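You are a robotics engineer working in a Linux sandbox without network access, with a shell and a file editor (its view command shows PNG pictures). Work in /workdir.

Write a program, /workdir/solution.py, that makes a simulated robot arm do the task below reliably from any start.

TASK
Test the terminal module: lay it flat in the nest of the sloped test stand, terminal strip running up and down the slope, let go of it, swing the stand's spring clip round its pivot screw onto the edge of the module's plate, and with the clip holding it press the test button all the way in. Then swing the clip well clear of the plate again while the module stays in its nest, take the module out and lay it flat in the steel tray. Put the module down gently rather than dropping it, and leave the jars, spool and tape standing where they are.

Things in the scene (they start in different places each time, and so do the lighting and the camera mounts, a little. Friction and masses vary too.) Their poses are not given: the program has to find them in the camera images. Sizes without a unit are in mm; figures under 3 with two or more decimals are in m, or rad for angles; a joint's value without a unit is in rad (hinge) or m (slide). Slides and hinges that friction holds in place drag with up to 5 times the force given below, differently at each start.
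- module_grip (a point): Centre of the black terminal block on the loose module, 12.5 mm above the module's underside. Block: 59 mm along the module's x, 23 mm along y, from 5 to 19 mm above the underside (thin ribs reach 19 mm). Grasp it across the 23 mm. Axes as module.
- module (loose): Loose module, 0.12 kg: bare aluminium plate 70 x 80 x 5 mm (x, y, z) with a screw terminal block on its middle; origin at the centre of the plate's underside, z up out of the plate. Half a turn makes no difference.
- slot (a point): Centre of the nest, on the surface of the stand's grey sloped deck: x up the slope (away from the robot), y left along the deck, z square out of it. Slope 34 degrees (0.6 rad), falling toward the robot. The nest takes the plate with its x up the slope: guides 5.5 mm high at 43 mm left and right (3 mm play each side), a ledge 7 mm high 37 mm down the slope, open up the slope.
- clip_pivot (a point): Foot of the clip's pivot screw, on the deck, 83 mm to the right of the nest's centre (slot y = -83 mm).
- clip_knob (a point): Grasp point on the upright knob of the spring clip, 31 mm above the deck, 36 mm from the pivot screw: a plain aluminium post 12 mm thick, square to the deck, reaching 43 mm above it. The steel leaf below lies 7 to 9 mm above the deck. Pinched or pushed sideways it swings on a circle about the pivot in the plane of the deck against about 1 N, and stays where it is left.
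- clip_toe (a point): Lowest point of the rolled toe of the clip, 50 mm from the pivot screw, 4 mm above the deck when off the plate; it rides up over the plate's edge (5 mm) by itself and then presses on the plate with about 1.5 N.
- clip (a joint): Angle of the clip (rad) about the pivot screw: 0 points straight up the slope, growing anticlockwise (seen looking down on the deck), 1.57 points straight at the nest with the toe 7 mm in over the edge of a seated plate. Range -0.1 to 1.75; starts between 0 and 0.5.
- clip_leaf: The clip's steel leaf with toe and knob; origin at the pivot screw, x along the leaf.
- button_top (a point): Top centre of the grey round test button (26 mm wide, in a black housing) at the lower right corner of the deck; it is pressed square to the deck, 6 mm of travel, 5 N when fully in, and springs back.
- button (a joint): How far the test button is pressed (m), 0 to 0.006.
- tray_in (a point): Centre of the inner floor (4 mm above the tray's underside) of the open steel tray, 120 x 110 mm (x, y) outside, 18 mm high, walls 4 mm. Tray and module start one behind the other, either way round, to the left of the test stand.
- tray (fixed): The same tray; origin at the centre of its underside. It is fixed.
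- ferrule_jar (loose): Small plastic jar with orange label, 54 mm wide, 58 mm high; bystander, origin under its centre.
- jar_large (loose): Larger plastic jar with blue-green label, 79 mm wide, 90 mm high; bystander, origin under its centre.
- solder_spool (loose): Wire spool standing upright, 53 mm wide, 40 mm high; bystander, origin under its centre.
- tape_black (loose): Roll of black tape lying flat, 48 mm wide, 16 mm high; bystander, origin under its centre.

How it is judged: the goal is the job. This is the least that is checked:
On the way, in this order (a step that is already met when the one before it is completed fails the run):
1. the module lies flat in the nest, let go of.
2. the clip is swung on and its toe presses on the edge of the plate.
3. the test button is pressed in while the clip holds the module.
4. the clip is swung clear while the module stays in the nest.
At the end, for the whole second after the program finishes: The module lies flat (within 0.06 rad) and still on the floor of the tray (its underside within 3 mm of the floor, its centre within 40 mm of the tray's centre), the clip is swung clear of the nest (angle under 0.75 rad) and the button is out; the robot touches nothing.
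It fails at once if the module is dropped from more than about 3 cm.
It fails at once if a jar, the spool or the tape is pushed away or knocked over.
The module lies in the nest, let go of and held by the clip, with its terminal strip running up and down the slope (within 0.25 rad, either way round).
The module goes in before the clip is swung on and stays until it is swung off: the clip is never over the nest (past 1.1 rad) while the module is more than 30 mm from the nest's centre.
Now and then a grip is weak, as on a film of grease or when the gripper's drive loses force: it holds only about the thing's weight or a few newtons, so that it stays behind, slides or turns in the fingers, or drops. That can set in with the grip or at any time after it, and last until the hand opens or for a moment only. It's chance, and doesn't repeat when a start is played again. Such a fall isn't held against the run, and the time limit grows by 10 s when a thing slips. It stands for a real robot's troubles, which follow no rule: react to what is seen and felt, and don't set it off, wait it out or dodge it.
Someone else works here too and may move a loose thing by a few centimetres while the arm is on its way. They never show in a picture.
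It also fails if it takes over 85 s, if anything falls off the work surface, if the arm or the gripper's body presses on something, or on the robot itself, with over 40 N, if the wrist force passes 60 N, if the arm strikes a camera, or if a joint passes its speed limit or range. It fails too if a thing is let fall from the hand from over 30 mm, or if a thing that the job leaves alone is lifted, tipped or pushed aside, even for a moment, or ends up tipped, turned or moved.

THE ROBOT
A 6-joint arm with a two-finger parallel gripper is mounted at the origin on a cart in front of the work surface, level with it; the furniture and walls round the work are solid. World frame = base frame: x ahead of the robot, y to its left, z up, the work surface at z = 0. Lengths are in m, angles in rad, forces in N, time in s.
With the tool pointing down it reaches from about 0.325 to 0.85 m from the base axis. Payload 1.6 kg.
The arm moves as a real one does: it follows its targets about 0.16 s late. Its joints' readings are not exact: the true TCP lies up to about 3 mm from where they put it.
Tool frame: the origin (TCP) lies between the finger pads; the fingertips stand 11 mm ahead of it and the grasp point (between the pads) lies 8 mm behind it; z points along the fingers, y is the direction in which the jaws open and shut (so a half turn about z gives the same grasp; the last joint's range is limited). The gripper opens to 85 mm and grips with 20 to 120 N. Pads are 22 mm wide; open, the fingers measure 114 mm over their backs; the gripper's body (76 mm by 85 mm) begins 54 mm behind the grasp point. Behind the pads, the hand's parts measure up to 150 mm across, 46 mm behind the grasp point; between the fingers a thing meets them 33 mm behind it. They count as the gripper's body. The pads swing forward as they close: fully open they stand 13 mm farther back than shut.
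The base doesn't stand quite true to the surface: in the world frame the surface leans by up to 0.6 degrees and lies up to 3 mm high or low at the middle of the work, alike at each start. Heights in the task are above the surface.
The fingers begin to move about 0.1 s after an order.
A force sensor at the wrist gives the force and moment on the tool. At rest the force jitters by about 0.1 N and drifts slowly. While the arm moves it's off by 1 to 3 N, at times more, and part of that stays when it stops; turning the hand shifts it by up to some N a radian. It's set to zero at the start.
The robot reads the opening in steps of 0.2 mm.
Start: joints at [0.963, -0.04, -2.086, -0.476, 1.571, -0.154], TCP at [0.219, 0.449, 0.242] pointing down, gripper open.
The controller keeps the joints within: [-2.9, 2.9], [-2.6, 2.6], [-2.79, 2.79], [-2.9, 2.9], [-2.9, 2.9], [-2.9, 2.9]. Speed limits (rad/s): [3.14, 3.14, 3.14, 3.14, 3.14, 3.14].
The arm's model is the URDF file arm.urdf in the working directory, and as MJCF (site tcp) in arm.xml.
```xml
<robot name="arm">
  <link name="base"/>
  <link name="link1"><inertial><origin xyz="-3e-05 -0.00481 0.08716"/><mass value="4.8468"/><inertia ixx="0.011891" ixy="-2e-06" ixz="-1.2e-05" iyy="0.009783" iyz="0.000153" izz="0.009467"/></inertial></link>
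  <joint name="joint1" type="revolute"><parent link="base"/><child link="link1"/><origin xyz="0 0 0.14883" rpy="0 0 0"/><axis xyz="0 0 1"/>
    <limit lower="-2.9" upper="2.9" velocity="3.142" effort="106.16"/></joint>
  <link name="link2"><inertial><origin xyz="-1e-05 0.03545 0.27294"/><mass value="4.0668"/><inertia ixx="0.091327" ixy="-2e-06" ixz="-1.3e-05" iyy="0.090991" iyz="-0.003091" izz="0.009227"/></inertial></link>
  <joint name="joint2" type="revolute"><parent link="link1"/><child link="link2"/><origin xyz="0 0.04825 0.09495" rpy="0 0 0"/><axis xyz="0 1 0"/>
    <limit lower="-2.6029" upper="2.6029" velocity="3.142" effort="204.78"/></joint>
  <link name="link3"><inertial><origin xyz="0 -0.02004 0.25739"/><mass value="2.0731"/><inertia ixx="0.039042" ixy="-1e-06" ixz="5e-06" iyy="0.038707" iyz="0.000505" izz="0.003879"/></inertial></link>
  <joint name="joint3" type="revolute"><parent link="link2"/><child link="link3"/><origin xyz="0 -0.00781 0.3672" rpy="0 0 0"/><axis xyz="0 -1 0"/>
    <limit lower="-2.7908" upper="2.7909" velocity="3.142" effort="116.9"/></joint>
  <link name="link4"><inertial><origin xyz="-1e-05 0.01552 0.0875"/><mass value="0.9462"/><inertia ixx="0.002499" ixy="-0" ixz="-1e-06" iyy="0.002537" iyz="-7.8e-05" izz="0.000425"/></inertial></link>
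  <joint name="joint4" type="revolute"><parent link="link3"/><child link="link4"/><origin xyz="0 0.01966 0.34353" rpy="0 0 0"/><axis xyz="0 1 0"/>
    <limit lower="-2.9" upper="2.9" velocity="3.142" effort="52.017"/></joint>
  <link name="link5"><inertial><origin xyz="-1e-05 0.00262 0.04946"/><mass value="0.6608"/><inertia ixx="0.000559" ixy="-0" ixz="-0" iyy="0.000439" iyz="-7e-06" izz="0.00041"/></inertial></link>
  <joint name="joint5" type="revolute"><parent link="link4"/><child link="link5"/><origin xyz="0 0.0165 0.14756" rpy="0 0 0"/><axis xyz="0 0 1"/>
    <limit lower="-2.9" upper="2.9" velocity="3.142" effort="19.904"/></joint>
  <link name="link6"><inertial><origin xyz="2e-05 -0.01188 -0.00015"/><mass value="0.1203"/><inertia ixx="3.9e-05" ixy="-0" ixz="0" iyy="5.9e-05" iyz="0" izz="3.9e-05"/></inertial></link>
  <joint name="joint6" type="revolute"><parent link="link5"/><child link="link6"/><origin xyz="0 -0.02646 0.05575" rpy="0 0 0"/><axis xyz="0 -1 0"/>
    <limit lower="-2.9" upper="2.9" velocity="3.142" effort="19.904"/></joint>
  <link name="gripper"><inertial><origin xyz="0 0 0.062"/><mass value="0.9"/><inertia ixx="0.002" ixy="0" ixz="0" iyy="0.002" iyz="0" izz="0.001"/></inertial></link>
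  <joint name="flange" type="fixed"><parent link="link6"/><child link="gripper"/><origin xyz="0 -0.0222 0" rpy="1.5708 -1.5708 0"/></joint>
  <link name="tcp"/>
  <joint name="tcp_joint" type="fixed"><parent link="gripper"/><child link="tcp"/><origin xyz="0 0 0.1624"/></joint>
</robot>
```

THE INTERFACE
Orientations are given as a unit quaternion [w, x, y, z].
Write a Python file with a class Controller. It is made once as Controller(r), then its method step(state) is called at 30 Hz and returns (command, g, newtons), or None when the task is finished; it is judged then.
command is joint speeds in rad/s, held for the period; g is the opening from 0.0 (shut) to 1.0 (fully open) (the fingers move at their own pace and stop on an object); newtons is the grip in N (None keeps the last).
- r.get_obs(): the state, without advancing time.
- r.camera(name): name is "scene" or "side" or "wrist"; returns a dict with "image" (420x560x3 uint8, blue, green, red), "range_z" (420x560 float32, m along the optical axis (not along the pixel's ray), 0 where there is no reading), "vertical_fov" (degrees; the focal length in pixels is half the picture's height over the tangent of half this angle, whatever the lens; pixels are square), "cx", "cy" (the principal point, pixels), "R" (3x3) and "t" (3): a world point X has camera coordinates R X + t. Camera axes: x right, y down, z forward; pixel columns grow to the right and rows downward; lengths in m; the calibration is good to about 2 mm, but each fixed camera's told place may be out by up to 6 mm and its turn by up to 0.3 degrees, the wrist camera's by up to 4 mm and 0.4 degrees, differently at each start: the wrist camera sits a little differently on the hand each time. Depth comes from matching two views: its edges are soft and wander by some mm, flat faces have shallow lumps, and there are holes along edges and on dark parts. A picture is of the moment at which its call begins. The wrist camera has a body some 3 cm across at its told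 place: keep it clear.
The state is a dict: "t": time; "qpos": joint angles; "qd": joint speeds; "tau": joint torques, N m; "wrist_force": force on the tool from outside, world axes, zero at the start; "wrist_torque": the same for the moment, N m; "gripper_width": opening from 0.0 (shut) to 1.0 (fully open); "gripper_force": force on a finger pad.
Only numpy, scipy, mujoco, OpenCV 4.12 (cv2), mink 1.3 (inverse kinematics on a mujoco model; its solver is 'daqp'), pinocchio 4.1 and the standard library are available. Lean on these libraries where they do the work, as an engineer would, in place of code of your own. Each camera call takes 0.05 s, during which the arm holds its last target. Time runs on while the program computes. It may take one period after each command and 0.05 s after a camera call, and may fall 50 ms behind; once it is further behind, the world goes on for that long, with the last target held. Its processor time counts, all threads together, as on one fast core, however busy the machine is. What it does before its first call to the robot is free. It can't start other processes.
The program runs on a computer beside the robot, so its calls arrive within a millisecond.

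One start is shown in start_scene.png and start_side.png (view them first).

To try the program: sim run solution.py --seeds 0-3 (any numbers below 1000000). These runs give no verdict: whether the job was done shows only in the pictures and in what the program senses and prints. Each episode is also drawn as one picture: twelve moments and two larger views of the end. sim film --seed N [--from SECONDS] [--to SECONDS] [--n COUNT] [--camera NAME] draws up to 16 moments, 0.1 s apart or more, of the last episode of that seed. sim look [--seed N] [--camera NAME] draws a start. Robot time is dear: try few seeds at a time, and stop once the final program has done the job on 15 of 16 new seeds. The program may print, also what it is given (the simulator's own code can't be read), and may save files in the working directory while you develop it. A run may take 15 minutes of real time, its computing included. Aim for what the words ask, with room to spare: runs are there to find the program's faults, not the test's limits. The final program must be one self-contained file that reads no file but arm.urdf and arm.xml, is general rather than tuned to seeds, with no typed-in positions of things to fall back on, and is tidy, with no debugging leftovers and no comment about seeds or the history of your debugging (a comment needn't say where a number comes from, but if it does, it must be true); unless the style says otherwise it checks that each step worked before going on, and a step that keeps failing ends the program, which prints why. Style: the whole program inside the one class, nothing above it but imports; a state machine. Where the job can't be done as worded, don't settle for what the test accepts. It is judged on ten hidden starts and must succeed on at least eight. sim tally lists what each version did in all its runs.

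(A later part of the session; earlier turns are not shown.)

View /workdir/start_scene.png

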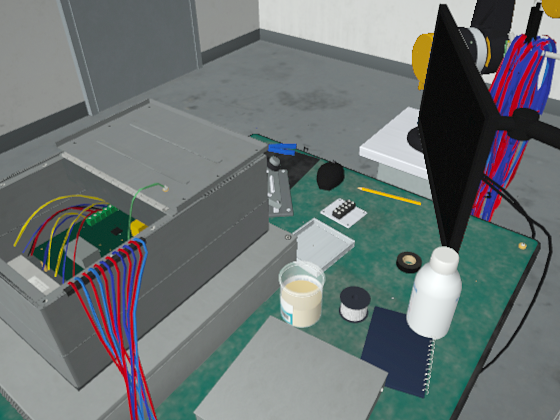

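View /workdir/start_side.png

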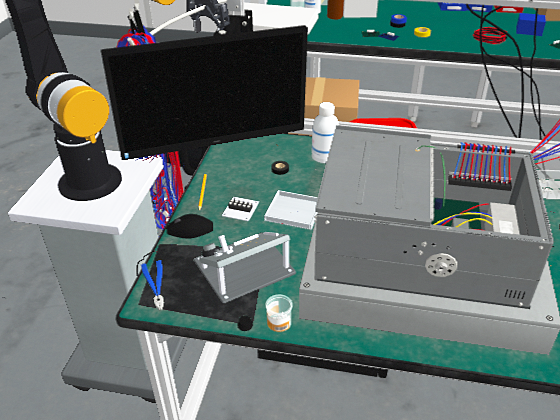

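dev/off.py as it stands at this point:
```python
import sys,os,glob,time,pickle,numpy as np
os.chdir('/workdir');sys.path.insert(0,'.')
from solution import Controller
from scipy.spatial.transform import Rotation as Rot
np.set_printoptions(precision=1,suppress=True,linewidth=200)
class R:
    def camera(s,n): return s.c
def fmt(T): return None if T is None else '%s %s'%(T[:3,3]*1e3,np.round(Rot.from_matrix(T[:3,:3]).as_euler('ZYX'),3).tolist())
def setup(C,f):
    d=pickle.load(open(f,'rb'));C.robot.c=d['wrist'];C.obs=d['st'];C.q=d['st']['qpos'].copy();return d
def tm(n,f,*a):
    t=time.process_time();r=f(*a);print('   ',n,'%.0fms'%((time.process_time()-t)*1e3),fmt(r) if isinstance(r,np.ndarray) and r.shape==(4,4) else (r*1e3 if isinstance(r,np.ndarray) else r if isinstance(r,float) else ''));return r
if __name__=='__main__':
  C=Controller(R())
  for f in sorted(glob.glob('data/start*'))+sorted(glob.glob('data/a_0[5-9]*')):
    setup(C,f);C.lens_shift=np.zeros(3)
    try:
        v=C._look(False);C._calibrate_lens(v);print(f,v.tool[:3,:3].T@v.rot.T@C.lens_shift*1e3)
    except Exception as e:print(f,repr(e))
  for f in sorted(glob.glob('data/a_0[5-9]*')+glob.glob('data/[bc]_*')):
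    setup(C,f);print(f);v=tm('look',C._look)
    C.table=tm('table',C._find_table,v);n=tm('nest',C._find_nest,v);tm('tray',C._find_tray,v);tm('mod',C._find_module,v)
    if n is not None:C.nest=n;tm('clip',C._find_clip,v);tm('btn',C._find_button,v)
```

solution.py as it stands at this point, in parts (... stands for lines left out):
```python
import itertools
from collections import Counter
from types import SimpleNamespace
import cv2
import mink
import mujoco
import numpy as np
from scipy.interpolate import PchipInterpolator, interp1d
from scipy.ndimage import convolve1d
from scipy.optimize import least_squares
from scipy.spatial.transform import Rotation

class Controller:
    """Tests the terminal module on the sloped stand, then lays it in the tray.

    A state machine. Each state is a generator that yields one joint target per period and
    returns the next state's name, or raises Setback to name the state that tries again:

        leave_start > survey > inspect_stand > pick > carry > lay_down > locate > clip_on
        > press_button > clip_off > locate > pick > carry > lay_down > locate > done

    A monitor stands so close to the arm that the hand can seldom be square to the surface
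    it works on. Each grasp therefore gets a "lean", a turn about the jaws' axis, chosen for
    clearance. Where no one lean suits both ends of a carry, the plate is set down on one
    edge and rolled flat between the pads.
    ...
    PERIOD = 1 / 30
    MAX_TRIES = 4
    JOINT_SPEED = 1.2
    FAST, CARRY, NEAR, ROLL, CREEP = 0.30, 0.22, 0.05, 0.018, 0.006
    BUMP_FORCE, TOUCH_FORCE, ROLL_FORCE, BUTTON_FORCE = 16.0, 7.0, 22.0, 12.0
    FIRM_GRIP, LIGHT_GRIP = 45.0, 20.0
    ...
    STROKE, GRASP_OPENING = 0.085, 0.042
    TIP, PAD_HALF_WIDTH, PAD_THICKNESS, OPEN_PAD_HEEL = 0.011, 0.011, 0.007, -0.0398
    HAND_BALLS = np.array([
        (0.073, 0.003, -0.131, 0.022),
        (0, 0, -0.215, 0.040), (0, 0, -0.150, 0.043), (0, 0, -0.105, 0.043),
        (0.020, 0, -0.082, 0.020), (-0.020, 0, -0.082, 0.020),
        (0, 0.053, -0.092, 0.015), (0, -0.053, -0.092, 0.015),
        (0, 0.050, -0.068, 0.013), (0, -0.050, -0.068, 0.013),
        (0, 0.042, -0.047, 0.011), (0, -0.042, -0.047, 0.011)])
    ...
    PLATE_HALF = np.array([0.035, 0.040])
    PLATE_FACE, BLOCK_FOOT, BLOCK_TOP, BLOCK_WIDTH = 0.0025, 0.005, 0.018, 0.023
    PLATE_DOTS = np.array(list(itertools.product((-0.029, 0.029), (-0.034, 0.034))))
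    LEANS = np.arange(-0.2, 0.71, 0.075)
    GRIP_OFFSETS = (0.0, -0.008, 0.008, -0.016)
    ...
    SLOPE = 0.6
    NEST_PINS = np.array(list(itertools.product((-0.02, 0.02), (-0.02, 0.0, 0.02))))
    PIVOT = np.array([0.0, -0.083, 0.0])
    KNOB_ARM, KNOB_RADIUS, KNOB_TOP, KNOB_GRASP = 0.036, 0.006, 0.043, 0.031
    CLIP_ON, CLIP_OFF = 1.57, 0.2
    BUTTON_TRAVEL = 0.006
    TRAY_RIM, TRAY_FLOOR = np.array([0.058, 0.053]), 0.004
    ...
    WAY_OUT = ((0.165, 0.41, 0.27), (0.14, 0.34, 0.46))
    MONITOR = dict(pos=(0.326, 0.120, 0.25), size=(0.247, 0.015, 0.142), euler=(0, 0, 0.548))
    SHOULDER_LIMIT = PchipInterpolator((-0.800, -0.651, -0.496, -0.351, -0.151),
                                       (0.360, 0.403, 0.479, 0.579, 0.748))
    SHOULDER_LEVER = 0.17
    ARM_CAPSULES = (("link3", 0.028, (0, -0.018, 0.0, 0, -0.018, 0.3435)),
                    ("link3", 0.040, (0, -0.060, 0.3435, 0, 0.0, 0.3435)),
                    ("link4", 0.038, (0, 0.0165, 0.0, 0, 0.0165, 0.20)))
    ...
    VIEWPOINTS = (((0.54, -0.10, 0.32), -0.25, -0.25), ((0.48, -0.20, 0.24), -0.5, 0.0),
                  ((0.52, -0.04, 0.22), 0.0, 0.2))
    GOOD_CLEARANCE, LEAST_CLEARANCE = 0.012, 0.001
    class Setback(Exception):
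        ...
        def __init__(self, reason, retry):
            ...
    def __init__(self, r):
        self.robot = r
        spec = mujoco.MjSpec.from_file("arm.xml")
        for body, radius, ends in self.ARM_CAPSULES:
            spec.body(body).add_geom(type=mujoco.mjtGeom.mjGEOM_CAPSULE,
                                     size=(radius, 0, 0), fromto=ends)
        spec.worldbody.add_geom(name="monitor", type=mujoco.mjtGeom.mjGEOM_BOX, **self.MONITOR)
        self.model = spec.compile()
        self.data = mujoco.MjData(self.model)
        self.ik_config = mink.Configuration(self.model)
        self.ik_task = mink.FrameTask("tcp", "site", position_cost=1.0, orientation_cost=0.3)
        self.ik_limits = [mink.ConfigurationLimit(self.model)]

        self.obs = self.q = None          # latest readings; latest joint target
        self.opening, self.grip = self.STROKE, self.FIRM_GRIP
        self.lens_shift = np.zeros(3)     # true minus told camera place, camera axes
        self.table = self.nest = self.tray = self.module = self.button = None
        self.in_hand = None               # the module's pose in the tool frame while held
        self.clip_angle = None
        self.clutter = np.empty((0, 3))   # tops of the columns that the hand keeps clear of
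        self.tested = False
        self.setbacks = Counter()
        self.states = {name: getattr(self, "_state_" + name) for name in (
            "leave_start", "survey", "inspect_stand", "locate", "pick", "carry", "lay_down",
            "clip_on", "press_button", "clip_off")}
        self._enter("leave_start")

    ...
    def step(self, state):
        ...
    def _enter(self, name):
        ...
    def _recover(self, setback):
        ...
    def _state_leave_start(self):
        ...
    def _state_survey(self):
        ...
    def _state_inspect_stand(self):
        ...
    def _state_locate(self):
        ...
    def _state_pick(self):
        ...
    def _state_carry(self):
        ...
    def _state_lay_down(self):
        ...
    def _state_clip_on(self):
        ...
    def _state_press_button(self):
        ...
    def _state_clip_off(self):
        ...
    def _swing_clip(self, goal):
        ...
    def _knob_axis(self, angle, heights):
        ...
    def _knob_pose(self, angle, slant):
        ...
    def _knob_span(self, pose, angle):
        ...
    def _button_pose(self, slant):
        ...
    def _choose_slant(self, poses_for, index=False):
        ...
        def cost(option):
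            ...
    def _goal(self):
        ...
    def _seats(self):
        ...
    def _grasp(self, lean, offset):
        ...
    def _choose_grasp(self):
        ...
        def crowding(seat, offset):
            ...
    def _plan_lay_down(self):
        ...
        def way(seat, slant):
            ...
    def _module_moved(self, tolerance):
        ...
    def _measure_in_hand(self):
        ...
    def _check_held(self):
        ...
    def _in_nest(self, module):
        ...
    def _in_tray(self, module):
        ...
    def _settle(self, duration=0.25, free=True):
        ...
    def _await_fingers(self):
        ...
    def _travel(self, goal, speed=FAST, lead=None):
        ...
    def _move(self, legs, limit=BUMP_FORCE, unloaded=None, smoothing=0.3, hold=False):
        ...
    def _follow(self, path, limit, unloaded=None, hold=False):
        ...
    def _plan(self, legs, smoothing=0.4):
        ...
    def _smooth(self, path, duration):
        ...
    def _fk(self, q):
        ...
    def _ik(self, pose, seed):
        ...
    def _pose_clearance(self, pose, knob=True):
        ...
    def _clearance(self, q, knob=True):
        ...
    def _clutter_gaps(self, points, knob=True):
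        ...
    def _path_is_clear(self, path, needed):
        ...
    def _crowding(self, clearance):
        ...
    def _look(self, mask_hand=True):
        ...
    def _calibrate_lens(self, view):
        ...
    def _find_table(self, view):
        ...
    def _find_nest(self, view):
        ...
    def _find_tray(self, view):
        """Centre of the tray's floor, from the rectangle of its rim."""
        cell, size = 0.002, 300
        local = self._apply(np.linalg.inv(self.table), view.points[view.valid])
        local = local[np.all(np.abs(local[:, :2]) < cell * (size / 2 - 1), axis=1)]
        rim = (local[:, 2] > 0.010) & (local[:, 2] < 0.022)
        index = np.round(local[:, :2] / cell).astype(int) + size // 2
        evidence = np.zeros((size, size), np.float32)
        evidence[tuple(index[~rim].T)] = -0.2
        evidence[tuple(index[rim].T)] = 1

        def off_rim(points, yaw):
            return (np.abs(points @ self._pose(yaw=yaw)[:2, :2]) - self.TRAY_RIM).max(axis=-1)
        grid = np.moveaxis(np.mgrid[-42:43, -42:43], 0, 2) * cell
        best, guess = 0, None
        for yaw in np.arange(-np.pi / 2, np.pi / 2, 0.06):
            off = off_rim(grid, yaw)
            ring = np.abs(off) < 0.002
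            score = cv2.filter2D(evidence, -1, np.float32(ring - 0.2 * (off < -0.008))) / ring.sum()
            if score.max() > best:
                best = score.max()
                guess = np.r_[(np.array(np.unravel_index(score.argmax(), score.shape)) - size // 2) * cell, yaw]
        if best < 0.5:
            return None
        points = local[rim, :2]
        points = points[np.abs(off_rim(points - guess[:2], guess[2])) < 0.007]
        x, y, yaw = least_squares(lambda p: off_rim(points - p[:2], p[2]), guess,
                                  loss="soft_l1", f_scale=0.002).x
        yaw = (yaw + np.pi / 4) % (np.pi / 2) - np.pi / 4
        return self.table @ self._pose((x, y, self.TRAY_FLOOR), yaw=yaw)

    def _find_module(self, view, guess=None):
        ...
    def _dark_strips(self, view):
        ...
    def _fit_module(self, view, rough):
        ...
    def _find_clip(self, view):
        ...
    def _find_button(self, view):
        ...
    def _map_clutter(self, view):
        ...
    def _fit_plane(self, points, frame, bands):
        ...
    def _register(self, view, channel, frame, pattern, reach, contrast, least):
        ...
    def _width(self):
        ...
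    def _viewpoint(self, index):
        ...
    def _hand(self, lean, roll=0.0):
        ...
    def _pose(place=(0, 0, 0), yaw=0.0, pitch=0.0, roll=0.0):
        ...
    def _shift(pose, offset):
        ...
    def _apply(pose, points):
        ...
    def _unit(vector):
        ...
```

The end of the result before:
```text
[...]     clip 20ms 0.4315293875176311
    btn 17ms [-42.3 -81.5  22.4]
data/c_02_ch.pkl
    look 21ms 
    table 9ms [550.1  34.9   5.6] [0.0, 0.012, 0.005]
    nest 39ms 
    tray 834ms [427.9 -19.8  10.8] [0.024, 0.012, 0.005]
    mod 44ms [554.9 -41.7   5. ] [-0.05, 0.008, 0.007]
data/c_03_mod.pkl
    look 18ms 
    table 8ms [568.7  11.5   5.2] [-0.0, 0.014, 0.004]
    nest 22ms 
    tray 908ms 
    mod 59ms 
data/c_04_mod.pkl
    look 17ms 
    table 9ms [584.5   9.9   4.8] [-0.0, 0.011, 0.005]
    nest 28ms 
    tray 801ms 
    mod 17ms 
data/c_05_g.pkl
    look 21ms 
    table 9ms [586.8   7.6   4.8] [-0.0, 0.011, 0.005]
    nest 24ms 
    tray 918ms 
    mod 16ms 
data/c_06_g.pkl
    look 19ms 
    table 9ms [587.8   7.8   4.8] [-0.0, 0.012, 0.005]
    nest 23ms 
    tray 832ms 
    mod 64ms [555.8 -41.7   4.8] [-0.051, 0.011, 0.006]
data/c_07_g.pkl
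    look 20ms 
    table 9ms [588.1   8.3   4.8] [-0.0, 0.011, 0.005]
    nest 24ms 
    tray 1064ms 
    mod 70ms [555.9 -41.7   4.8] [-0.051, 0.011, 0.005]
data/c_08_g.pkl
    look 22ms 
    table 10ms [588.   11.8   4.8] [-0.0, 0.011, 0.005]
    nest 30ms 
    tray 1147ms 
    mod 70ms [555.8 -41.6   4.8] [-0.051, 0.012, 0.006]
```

```bash
cd /workdir; cat > dev/dbg1.py <<'E'
from off import *
import cv2
C=Controller(R());setup(C,'data/a_07_high.pkl');C._calibrate_lens(C._look(False))
ims=[]
for f in('c_03_mod','c_04_mod','a_05_sw'):
    setup(C,f'data/{f}.pkl');view=C._look()
    width = int(0.036 / np.median(view.metres_per_pixel[view.valid])) | 1
    closed = cv2.morphologyEx(view.grey, cv2.MORPH_CLOSE, np.ones((width, width), np.uint8))
    bright = np.percentile(view.grey, 99.7)
    dark = (view.grey < 0.5 * closed) & (closed > 0.55 * bright) & ~view.hand
    im=view.image.copy();im[dark]=(0,0,255);im[view.hand]=(255,0,0);im[~view.valid&~view.hand&~dark]=(0,255,255);ims.append(im)
    for r in C._dark_strips(view):print(f,fmt(r),fmt(C._fit_module(view,r)))
cv2.imwrite('pics/a.png',np.hstack(ims))
E
python dev/dbg1.py
```

View /workdir/pics/a.png

```text
c_03_mod [454.4 -69.8   4.9] [-3.123, -0.007, -0.002] None
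a_05_sw [ 427.8 -231.5   52.3] [1.891, 0.396, 0.035] None
a_05_sw [ -4.2 -78.    3.4] [3.138, -0.035, 0.042] None
```

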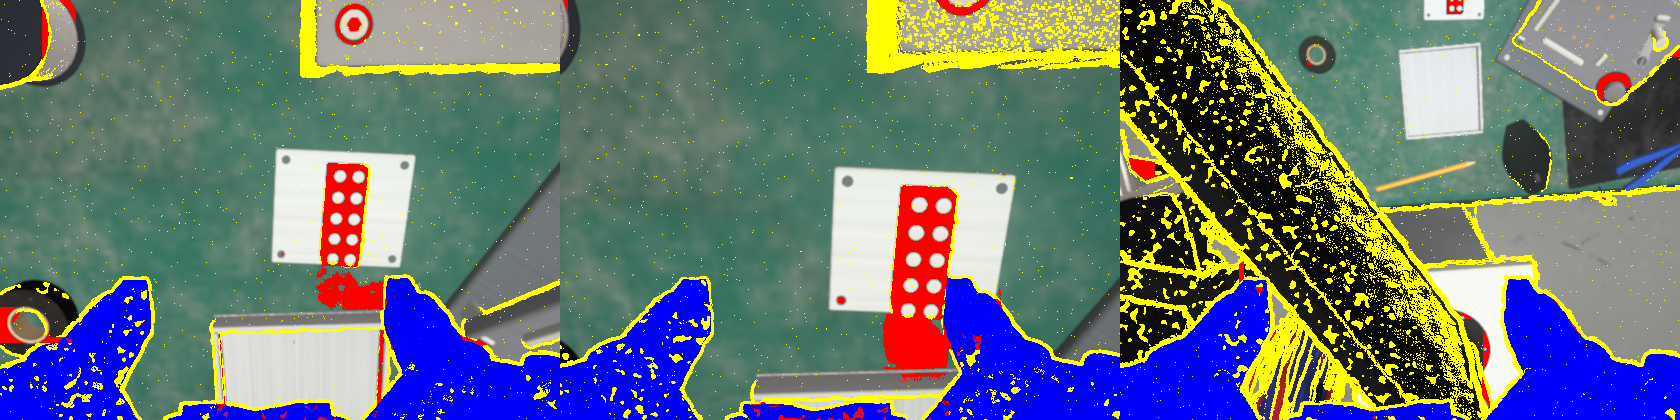

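```bash
cd /workdir; python - <<'E'
s=open('solution.py').read()
s=s.replace("""        dark = (view.grey < 0.5 * closed) & (closed > 0.55 * bright) & ~view.hand
""","""        raised = view.points[..., 2] > self.table[2, 3] + 0.009
        dark = (view.grey < 0.5 * closed) & (closed > 0.55 * bright) & raised & ~view.hand
""")
s=s.replace("cell, size = 0.002, 300","cell, size = 0.004, 150").replace("np.mgrid[-42:43, -42:43]","np.mgrid[-21:22, -21:22]").replace("ring = np.abs(off) < 0.002","ring = np.abs(off) < 0.0025").replace("np.arange(-np.pi / 2, np.pi / 2, 0.06)","np.arange(-np.pi / 2, np.pi / 2, 0.08)")
open('solution.py','w').write(s)
E
OMP_NUM_THREADS=1 python dev/off.py | grep -E "tray|mod " | paste - -
cat > dev/wrap.txt <<'E'


Sol = Controller
import pickle, os, time
np.set_printoptions(precision=1, suppress=True, linewidth=200)
def fmt(T): return None if T is None else '%s %s' % (T[:3, 3] * 1e3, np.round(Rotation.from_matrix(T[:3, :3]).as_euler('ZYX'), 3).tolist())
class Cam:
    def __init__(s, r, c): s.r, s.c = r, c
    def camera(s, n):
        d = s.r.camera(n); c = s.c; c.n += 1
        pickle.dump(dict(wrist=d, st=c.obs, state=c.state, lens=c.lens_shift, module=c.module, nest=c.nest, table=c.table, tray=c.tray, in_hand=c.in_hand), open(f'{c.dir}/{c.n:02d}_{c.state}.pkl', 'wb'))
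        return d
class Controller(Sol):
    def __init__(s, r):
        s.dir = '/workdir/data/r%d' % (time.time() * 1000 % 1e8); os.makedirs(s.dir); print(s.dir); s.n = 0
        s.log = open(s.dir + '/log.txt', 'w'); s.least = 1
        super().__init__(Cam(r, s))
    def _enter(s, name):
        if s.obs is not None:
            x = ''
            if s.state == 'survey' and s.nest is not None: x = f'lens {s.lens_shift*1e3} nest {fmt(s.nest)} tray {fmt(s.tray)} mod {fmt(s.module)}'
            if s.state == 'inspect_stand' and s.button is not None: x = f'nest {fmt(s.nest)} clip {s.clip_angle:.2f} btn {s.button*1e3}'
            if s.state in ('pick', 'carry') and s.in_hand is not None: x = f'tool in module {fmt(np.linalg.inv(s.in_hand))} w {s._width()*1e3:.1f}'
            if s.state in ('lay_down', 'locate') and s.module is not None: x = f'in goal {fmt(np.linalg.inv(s._goal())@s.module)}'
            if s.state.startswith('clip'): x = f'clip {s.clip_angle:.2f}'
            print('%.1f %s [clr %.0f Fmax %.0f] %s' % (s.obs['t'], s.state, s.least * 1e3, s.fmax, x))
            pickle.dump(s.clutter, open(s.dir + '/clutter.pk', 'wb'))
        s.least = 1; s.fmax = 0
        super()._enter(name)
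    def step(s, st):
        out = super().step(st)
        s.fmax = max(s.fmax, np.linalg.norm(st['wrist_force']))
        if s.state != 'leave_start' and s.table is not None: s.least = min(s.least, s._clearance(st['qpos'], not s.state.startswith('clip')))
        s.log.write('%.2f %s %s %s F %s w %.1f g %.1f tau %s\n' % (st['t'], s.state, s._fk(st['qpos'])[:3, 3] * 1e3, s._fk(s.q)[:3, 3] * 1e3, st['wrist_force'], st['gripper_width'] * 85, st['gripper_force'], st['tau'][:3])); s.log.flush()
        return out
E
cat > dev/go.sh <<'E'
cd /workdir; cat solution.py dev/wrap.txt $2 > dev/logged.py; sim run dev/logged.py --seeds $1
E
bash dev/go.sh 1
```

```text
    tray 383ms [425.2 -17.3  10.2] [0.021, 0.003, -0.002]	    mod 57ms 
    tray 393ms [424.2 -16.2  10.2] [0.018, 0.004, 0.002]	    mod 56ms [552.6 -38.4   4.2] [-0.049, 0.015, 0.012]
    tray 368ms [426.2 -19.7  10.7] [0.023, 0.013, 0.004]	    mod 57ms [553.7 -40.8   4.8] [-0.048, 0.014, 0.006]
    tray 348ms [427.4 -19.9  10.7] [0.023, 0.013, 0.006]	    mod 123ms [554.5 -41.2   4.8] [-0.05, 0.011, 0.006]
    tray 377ms [425.6 -19.3  10.5] [0.022, 0.013, 0.001]	    mod 53ms [553.2 -40.2   4.6] [-0.049, 0.01, 0.006]
    tray 325ms 	    mod 57ms [553.2 -40.6   5.1] [-0.05, 0.012, 0.01]
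    tray 374ms 	    mod 56ms [553.6 -40.8   5.1] [-0.051, 0.01, 0.007]
    tray 382ms 	    mod 92ms 
    tray 346ms 	    mod 103ms 
    tray 357ms [425.6 -19.4  11. ] [0.024, 0.012, 0.004]	    mod 100ms [553.6 -41.3   5.1] [-0.049, 0.016, 0.004]
    tray 326ms [427.9 -19.8  10.8] [0.024, 0.012, 0.005]	    mod 57ms [554.9 -41.7   5. ] [-0.05, 0.008, 0.007]
    tray 387ms [428.5 -19.6  11. ] [0.025, 0.014, 0.005]	    mod 65ms [555.5 -41.6   4.8] [-0.05, 0.01, 0.006]
    tray 363ms 	    mod 68ms [555.8 -41.8   4.8] [-0.051, 0.012, 0.005]
    tray 385ms 	    mod 69ms [555.8 -41.7   4.8] [-0.051, 0.011, 0.005]
    tray 367ms 	    mod 75ms [555.9 -41.7   4.8] [-0.051, 0.011, 0.006]
    tray 393ms 	    mod 68ms [555.9 -41.7   4.8] [-0.051, 0.011, 0.005]
    tray 387ms 	    mod 70ms [555.8 -41.6   4.8] [-0.05, 0.012, 0.006]
seed 1: ran (22.48 s, 0.28 s of it while the program computed)
  peaks (forces smoothed over 0.04 s; joint_speed as a share of its limit): {'wrist_N': 29.48, 'joint_speed': 0.38}
  printed:
    /workdir/data/r17709151
    3.4 leave_start [clr 1000 Fmax 6] 
    3.8 survey [clr 1000 Fmax 5] lens [ 2.5 -2.2 -0.5] nest [ 496.4 -190.8   68.2] [-0.551, -0.585, -0.003] tray [425.6 -20.1  11.2] [0.018, 0.015, 0.003] mod [553.3 -41.6   4.9] [-0.051, 0.013, 0.007]
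    5.4 inspect_stand [clr 45 Fmax 6] nest [ 496.1 -189.8   68. ] [-0.552, -0.587, 0.002] clip 0.38 btn [-41.9 -83.5  21.8]
    8.8 pick [clr 14 Fmax 6] tool in module [-0.3  0.  20. ] [0.0, -0.05, 3.142] w 21.1
    10.9 carry [clr 11 Fmax 8] tool in module [-0.3 -0.1 20.3] [-0.0, -0.05, 3.141] w 21.1
    13.5 s, lay_down: the plate did not come down flat; going on with lay_down
    13.5 lay_down [clr 23 Fmax 31] in goal [-57.7 157.4 -37.7] [0.582, 0.518, 0.313]
    16.0 s, lay_down: the plate did not come down flat; going on with lay_down
    16.0 lay_down [clr 23 Fmax 30] in goal [-57.7 157.4 -37.7] [0.582, 0.518, 0.313]
    18.6 s, lay_down: the plate did not come down flat; going on with lay_down
    18.6 lay_down [clr 22 Fmax 33] in goal [-57.7 157.4 -37.7] [0.582, 0.518, 0.313]
    21.1 s, lay_down: the plate did not come down flat; giving up
    21.1 lay_down [clr 23 Fmax 30] in goal [-57.7 157.4 -37.7] [0.582, 0.518, 0.313]
seed 1 drawn, picture: /workdir/pics/film_22_1.png
1 run
```

```bash
cd /workdir; D=data/r17709151; awk '$1>7.6 && $1<13.6' $D/log.txt | awk 'NR%2==0'; cat > dev/sheet.py <<'E'
import sys,glob,pickle,cv2,numpy as np
fs=sorted(glob.glob(sys.argv[1]+'/*.pkl'))
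if len(sys.argv)>2: fs=fs[int(sys.argv[2])-1:int(sys.argv[3])]
ims=[]
for f in fs:
    d=pickle.load(open(f,'rb'));im=d['wrist']['image'].copy();cv2.putText(im,f.split('/')[-1][:-4]+' %.1f'%d['st']['t'],(5,20),0,.7,(0,0,255),2);ims.append(im)
w=3 if len(ims)<=9 else 4
while len(ims)%w:ims.append(ims[0]*0)
a=np.vstack([np.hstack(ims[i:i+w]) for i in range(0,len(ims),w)])
cv2.imwrite('/workdir/pics/a.png',a if w==3 else cv2.resize(a,None,fx=.75,fy=.75,interpolation=cv2.INTER_AREA))
E
python dev/sheet.py $D 2 10
```

View /workdir/pics/a.png

```text
7.65 pick [554.9 -42.3  52.9] [554.6 -41.8  44.1] F [-3.3 -0.8  0.2] w 42.1 g 0.0 tau [  1.6 -19.   11.5]
7.72 pick [555.  -42.3  49.7] [554.7 -41.8  40.9] F [-2.9 -0.1  0.6] w 42.1 g 0.0 tau [  1.5 -19.2  11. ]
7.78 pick [555.1 -42.2  46.5] [554.9 -41.8  37.7] F [-3.3 -1.   0.8] w 42.1 g 0.0 tau [  1.6 -19.2  10.7]
7.85 pick [555.2 -42.1  43.3] [555.  -41.7  34.5] F [-3.9  0.6 -0. ] w 42.1 g 0.0 tau [  1.6 -19.4  10.8]
7.92 pick [555.1 -42.   40. ] [555.1 -41.6  31.3] F [-3.9 -0.6  0.6] w 42.1 g 0.0 tau [  1.6 -19.5  11.2]
7.98 pick [555.1 -41.9  36.7] [555.2 -41.6  28.3] F [-3.3 -0.2  0.9] w 42.1 g 0.0 tau [  1.5 -19.6  11.7]
8.05 pick [555.  -41.8  33.3] [555.2 -41.5  26.1] F [-3.8  0.7 -0.5] w 42.1 g 0.0 tau [  1.5 -19.8  12.5]
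8.12 pick [554.9 -41.7  30.2] [555.2 -41.5  25.1] F [-3.   0.3  0.2] w 42.1 g 0.0 tau [  1.6 -20.3  12.5]
8.18 pick [555.  -41.7  27.7] [555.2 -41.5  24.9] F [-2.9 -0.  -0.3] w 42.1 g 0.0 tau [  1.6 -20.7  12.4]
8.25 pick [555.1 -41.7  26.2] [555.2 -41.5  24.9] F [-3.6  0.2 -0.3] w 42.1 g 0.0 tau [  1.6 -20.7  12.3]
8.32 pick [555.2 -41.7  25.4] [555.2 -41.5  24.9] F [-3.5 -0.2 -0. ] w 42.1 g 0.0 tau [  1.6 -20.4  12.2]
8.38 pick [555.3 -41.7  25.1] [555.2 -41.5  24.9] F [-3.3 -0.2  0.3] w 42.1 g 0.0 tau [  1.6 -20.2  12.1]
8.50 pick [555.4 -41.7  25. ] [555.3 -41.6  25. ] F [-3.  -0.1  0.1] w 42.1 g 0.0 tau [  1.6 -20.   12. ]
8.57 pick [555.5 -41.7  24.9] [555.3 -41.6  25. ] F [-3.4 -0.1  0.1] w 42.1 g 0.0 tau [  1.5 -20.   12. ]
8.63 pick [555.5 -41.7  24.9] [555.3 -41.6  25. ] F [-3.4 -0.   0.1] w 33.6 g 0.0 tau [  1.5 -20.   12.1]
8.70 pick [555.5 -41.7  24.9] [555.3 -41.6  25. ] F [-3.3 -0.   0.1] w 23.8 g 0.0 tau [  1.5 -20.   12.1]
8.77 pick [555.8 -41.7  25.2] [555.3 -41.6  25. ] F [-3.2 -0.2  1.3] w 21.1 g 48.1 tau [  1.5 -20.   11.4]
8.83 carry [555.8 -41.7  25.2] [555.3 -41.6  25. ] F [-3.2  0.   0.8] w 21.1 g 48.0 tau [  1.5 -20.   11.2]
8.90 carry [555.8 -41.7  25.2] [555.3 -41.6  25.1] F [-3.1  0.1  0.8] w 21.1 g 48.0 tau [  1.5 -19.9  11. ]
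8.97 carry [555.8 -41.7  25.2] [555.4 -41.6  25.7] F [-3.1  0.   0.7] w 21.1 g 48.0 tau [  1.5 -20.3  10.9]
9.03 carry [555.8 -41.7  25.2] [555.6 -41.6  27.5] F [-3.  -0.1  0.6] w 21.1 g 48.0 tau [  1.5 -23.2  10.9]
9.10 carry [555.8 -41.7  25.1] [556.  -41.7  30.6] F [-2.4 -0.2  2.4] w 21.1 g 48.2 tau [  1.6 -30.   10.6]
9.17 carry [555.1 -41.6  25.3] [556.5 -41.7  34.8] F [-3.5 -0.2 -1.9] w 21.1 g 47.8 tau [  1.6 -33.4  11.8]
9.23 carry [554.9 -41.6  27.2] [556.9 -41.8  40.2] F [-2.9  0.1 -1.3] w 21.1 g 47.8 tau [  1.8 -33.   13.3]
9.30 carry [555.3 -41.7  30.8] [557.4 -41.8  47.3] F [-2.7  0.7 -1.7] w 21.1 g 47.8 tau [  1.6 -32.8  13.3]
9.37 carry [556.  -41.8  35.9] [557.7 -41.9  57. ] F [-3.3 -0.9 -1.7] w 21.1 g 47.8 tau [  1.7 -32.8  13.4]
9.43 carry [556.6 -41.9  42.3] [558.  -41.9  69.1] F [-3.3  0.2 -1.5] w 21.1 g 47.8 tau [  1.6 -33.1  13.8]
9.50 carry [557.1 -41.9  50.6] [558.1 -42.   82.9] F [-3.4 -0.1 -3. ] w 21.1 g 47.8 tau [  1.6 -33.2  14.3]
9.57 carry [557.5 -42.   61. ] [557.9 -42.2  97. ] F [-3.   0.8 -1.1] w 21.1 g 47.8 tau [  1.7 -32.6  14.7]
9.63 carry [557.9 -42.1  73.3] [556.8 -44.  109.4] F [-4.1 -0.5 -1.7] w 21.1 g 47.8 tau [  1.2 -31.1  14.9]
9.70 carry [558.1 -42.1  86.5] [554.2 -48.7 118.6] F [-2.1 -0.5 -0.5] w 21.1 g 47.8 tau [ -2.  -29.3  14.8]
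9.77 carry [557.7 -42.6  99.4] [549.8 -57.  123.7] F [-2.6  0.9  0.3] w 21.1 g 47.8 tau [ -3.2 -27.2  14.6]
9.83 carry [556.3 -45.8 110.4] [543.9 -68.1 125.5] F [-2.5  0.4 -0.8] w 21.1 g 47.8 tau [ -3.7 -26.9  10.1]
9.90 carry [554.2 -52.  119.1] [537.2 -80.5 125.8] F [-2.8  0.2 -0.6] w 21.1 g 47.8 tau [ -3.5 -24.6   8.7]
9.97 carry [549.3 -61.  123.4] [530.4 -93.2 125.8] F [-3.4  0.8 -1.6] w 21.1 g 47.8 tau [ -3.2 -24.6   9. ]
10.03 carry [542.6 -71.8 124.6] [ 523.6 -105.9  125.8] F [-2.7 -0.2 -1.7] w 21.1 g 47.8 tau [ -2.4 -26.5  10.6]
10.10 carry [536.1 -83.8 125.3] [ 516.8 -118.5  125.8] F [-1.1  0.4 -1.3] w 21.1 g 47.8 tau [ -2.1 -26.2  10.5]
10.17 carry [529.5 -96.2 125.7] [ 509.9 -131.2  125.8] F [-4.   1.2  0.5] w 21.1 g 47.8 tau [ -2.  -26.1  10.6]
10.23 carry [ 522.7 -108.8  125.8] [ 503.1 -143.9  125.8] F [-3.2  0.1  1.4] w 21.1 g 47.8 tau [ -1.9 -25.8  10.5]
10.30 carry [ 516.  -121.5  125.8] [ 496.4 -156.3  125.8] F [-0.8 -1.4 -1. ] w 21.1 g 47.8 tau [ -1.9 -25.5  10.5]
10.37 carry [ 509.2 -134.2  125.8] [ 490.5 -167.2  125.8] F [-3.4 -0.2 -0.3] w 21.1 g 47.8 tau [ -1.7 -25.3  10.4]
10.43 carry [ 502.5 -146.6  125.8] [ 486.  -175.1  125.8] F [-4.1  0.6  0.2] w 21.1 g 47.8 tau [ -1.6 -25.   10.4]
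10.50 carry [ 496.  -158.7  125.8] [ 483.5 -179.6  125.8] F [-2.7  0.4 -2.3] w 21.1 g 47.8 tau [ -1.5 -24.8  10.4]
10.57 carry [ 490.4 -169.1  125.8] [ 482.6 -181.2  125.8] F [-4.4  0.6 -2.9] w 21.1 g 47.8 tau [ -0.6 -24.7  10.3]
10.63 carry [ 486.7 -175.4  125.8] [ 482.4 -181.5  125.8] F [-4.1 -0.1 -2.7] w 21.1 g 47.8 tau [ -0.5 -24.6  10.3]
10.70 carry [ 484.4 -179.1  125.8] [ 482.4 -181.5  125.8] F [-4.7  0.3 -0.9] w 21.1 g 47.8 tau [ -0.8 -24.6  10.2]
10.77 carry [ 483.3 -180.8  125.8] [ 482.4 -181.5  125.8] F [-4.7  1.  -1.8] w 21.1 g 47.8 tau [ -1.3 -24.5  10.1]
10.83 carry [ 482.9 -181.4  125.8] [ 482.4 -181.5  125.8] F [-4.4  1.4 -1.4] w 21.1 g 47.8 tau [ -1.6 -24.5  10. ]
10.90 carry [ 482.7 -181.6  125.8] [ 482.4 -181.5  125.8] F [-3.9  1.2 -1.2] w 21.1 g 47.8 tau [ -1.7 -24.5  10. ]
11.02 lay_down [ 482.6 -181.6  125.8] [ 482.6 -181.5  125.8] F [-4.   1.2 -1.4] w 21.1 g 47.8 tau [ -1.7 -24.5   9.9]
11.08 lay_down [ 482.7 -181.4  125.8] [ 482.8 -181.7  125.4] F [-4.3  1.2 -1.1] w 21.1 g 47.8 tau [ -1.7 -24.4  10. ]
11.15 lay_down [ 482.8 -181.3  125.8] [ 483.5 -182.2  124.1] F [-3.9  1.1 -1.9] w 21.1 g 47.8 tau [ -1.7 -21.9  10.2]
11.22 lay_down [ 483.1 -181.1  126. ] [ 484.8 -183.   121.9] F [-4.2  1.3 -1. ] w 21.1 g 47.8 tau [ -1.7 -13.8  11.6]
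11.28 lay_down [ 483.6 -180.6  125.2] [ 486.2 -183.9  119.4] F [-4.   1.4 -1. ] w 21.1 g 47.8 tau [ -1.6 -13.7  15. ]
11.35 lay_down [ 484.1 -180.8  123. ] [ 487.7 -184.8  116.8] F [-4.   2.  -1.5] w 21.1 g 47.8 tau [ -1.9 -14.5  15.6]
11.42 lay_down [ 485.3 -181.9  120.9] [ 489.1 -185.7  114.2] F [-3.7  1.4 -2. ] w 21.1 g 47.8 tau [ -1.8 -14.9  15.2]
11.48 lay_down [ 486.7 -183.2  118.5] [ 490.4 -186.5  112. ] F [-4.2  1.1 -1.8] w 21.1 g 47.8 tau [ -1.7 -15.3  15.1]
11.55 lay_down [ 488.  -184.4  116. ] [ 491.1 -186.9  110.7] F [-4.4  0.6 -0.8] w 21.1 g 47.8 tau [ -1.7 -15.8  15. ]
11.62 lay_down [ 489.3 -185.4  113.7] [ 491.3 -187.   110.3] F [-5.   0.8 -1.9] w 21.1 g 47.8 tau [ -1.7 -16.5  14.9]
11.68 lay_down [ 490.2 -186.2  111.9] [ 491.3 -187.1  110.3] F [-4.7  0.3 -2. ] w 21.1 g 47.8 tau [ -1.6 -16.8  14.8]
11.75 lay_down [ 490.7 -186.6  110.9] [ 491.4 -187.1  110.1] F [-4.1  0.9 -1.6] w 21.1 g 47.8 tau [ -1.7 -16.7  14.8]
11.82 lay_down [ 491.1 -186.9  110.5] [ 491.9 -187.4  109.3] F [-4.3  1.1 -1.7] w 21.1 g 47.8 tau [ -1.7 -16.2  14.8]
11.88 lay_down [ 491.4 -187.1  110.2] [ 492.4 -187.7  108.3] F [-4.6  1.2 -1.3] w 21.1 g 47.8 tau [ -1.8 -15.8  14.7]
11.95 lay_down [ 491.7 -187.3  109.6] [ 492.5 -187.8  107.2] F [-4.1  0.7 -1.2] w 21.1 g 47.8 tau [ -1.8 -15.9  14.7]
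12.02 lay_down [ 492.1 -187.6  108.9] [ 492.2 -187.6  106.1] F [-5.9  2.1  1.2] w 21.1 g 48.1 tau [ -1.9 -15.5  14.8]
12.08 lay_down [ 492.4 -187.7  108.3] [ 491.9 -187.4  105. ] F [-13.6   6.8   9.1] w 21.1 g 49.1 tau [ -1.8 -12.4  14.5]
12.15 lay_down [ 492.9 -187.9  108.1] [ 492.1 -187.5  105.6] F [-18.6   9.9  15. ] w 21.1 g 49.8 tau [ -1.8 -10.2  12.5]
12.22 lay_down [ 493.3 -188.2  108. ] [ 492.9 -187.9  108.1] F [-21.7  12.   19.4] w 21.1 g 50.3 tau [-1.8 -9.5 10.8]
12.28 lay_down [ 493.5 -188.3  108.1] [ 492.9 -187.9  108.1] F [-20.8  11.3  18.6] w 21.1 g 50.3 tau [ -2.  -14.7  12.2]
12.35 lay_down [ 493.5 -188.3  108.2] [ 492.9 -187.9  108.1] F [-19.9  10.7  17.3] w 21.1 g 50.1 tau [ -2.1 -17.7  13.4]
12.42 lay_down [ 493.6 -188.3  108.5] [ 492.9 -187.9  108.1] F [-19.1   9.9  15.8] w 21.1 g 49.9 tau [ -2.1 -18.5  13.9]
12.53 lay_down [ 493.6 -188.3  108.6] [ 492.9 -187.9  108.1] F [-16.9   8.9  14.1] w 21.1 g 49.7 tau [ -2.1 -19.   14.2]
12.60 lay_down [ 493.6 -188.3  108.6] [ 492.7 -187.8  108.5] F [-16.4   8.7  14.1] w 21.1 g 49.7 tau [ -2.1 -19.1  14.3]
12.67 lay_down [ 493.6 -188.3  108.7] [ 492.  -187.4  109.8] F [-15.1   8.   13.2] w 21.1 g 49.6 tau [ -2.1 -19.7  14. ]
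12.73 lay_down [ 493.6 -188.3  109. ] [ 490.8 -186.6  112. ] F [-9.6  4.5  8.6] w 21.1 g 49.0 tau [ -2.1 -21.8  12.5]
12.80 lay_down [ 493.3 -188.2  109.7] [ 489.4 -185.8  114.6] F [-4.7  1.3 -0.1] w 21.1 g 47.9 tau [ -1.9 -26.3   9.3]
12.87 lay_down [ 492.3 -187.7  110.9] [ 487.9 -184.9  117.2] F [-3.7  0.9 -2. ] w 21.1 g 47.8 tau [ -1.7 -27.1   9.4]
12.93 lay_down [ 490.9 -187.   112.9] [ 486.4 -184.   119.7] F [-3.4  1.3 -1.2] w 21.1 g 47.8 tau [ -1.5 -26.3   9.5]
13.00 lay_down [ 489.4 -186.1  115.3] [ 485.  -183.1  122.1] F [-4.2  0.1 -0.9] w 21.1 g 47.8 tau [ -1.2 -25.7   9.6]
13.07 lay_down [ 487.9 -185.2  117.9] [ 484.  -182.5  123.8] F [-4.1  1.3 -1.4] w 21.1 g 47.8 tau [ -0.9 -25.2   9.7]
13.13 lay_down [ 486.4 -184.4  120.3] [ 483.5 -182.2  124.6] F [-4.   1.7 -0.7] w 21.1 g 47.8 tau [ -0.5 -24.5   9.7]
13.20 lay_down [ 485.2 -183.7  122.4] [ 483.4 -182.2  124.7] F [-4.5  1.1 -0.8] w 21.1 g 47.8 tau [ -0.2 -23.9   9.8]
13.27 lay_down [ 484.3 -183.2  123.7] [ 483.4 -182.2  124.7] F [-3.8  1.8 -1.4] w 21.1 g 47.8 tau [  0.  -23.8   9.8]
13.33 lay_down [ 483.8 -182.9  124.3] [ 483.4 -182.2  124.7] F [-3.9  1.3 -1.4] w 21.1 g 47.8 tau [  0.3 -24.1   9.9]
13.40 lay_down [ 483.6 -182.8  124.5] [ 483.4 -182.2  124.7] F [-4.1  1.  -1.4] w 21.1 g 47.8 tau [  0.5 -24.4   9.9]
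13.47 lay_down [ 483.4 -182.7  124.6] [ 483.4 -182.2  124.7] F [-4.   1.  -1.3] w 21.1 g 47.8 tau [  0.8 -24.5   9.9]
13.58 lay_down [ 483.3 -182.7  124.6] [ 483.4 -182.4  124.6] F [-4.3  1.  -1.4] w 21.1 g 47.8 tau [  1.3 -24.6   9.9]
```

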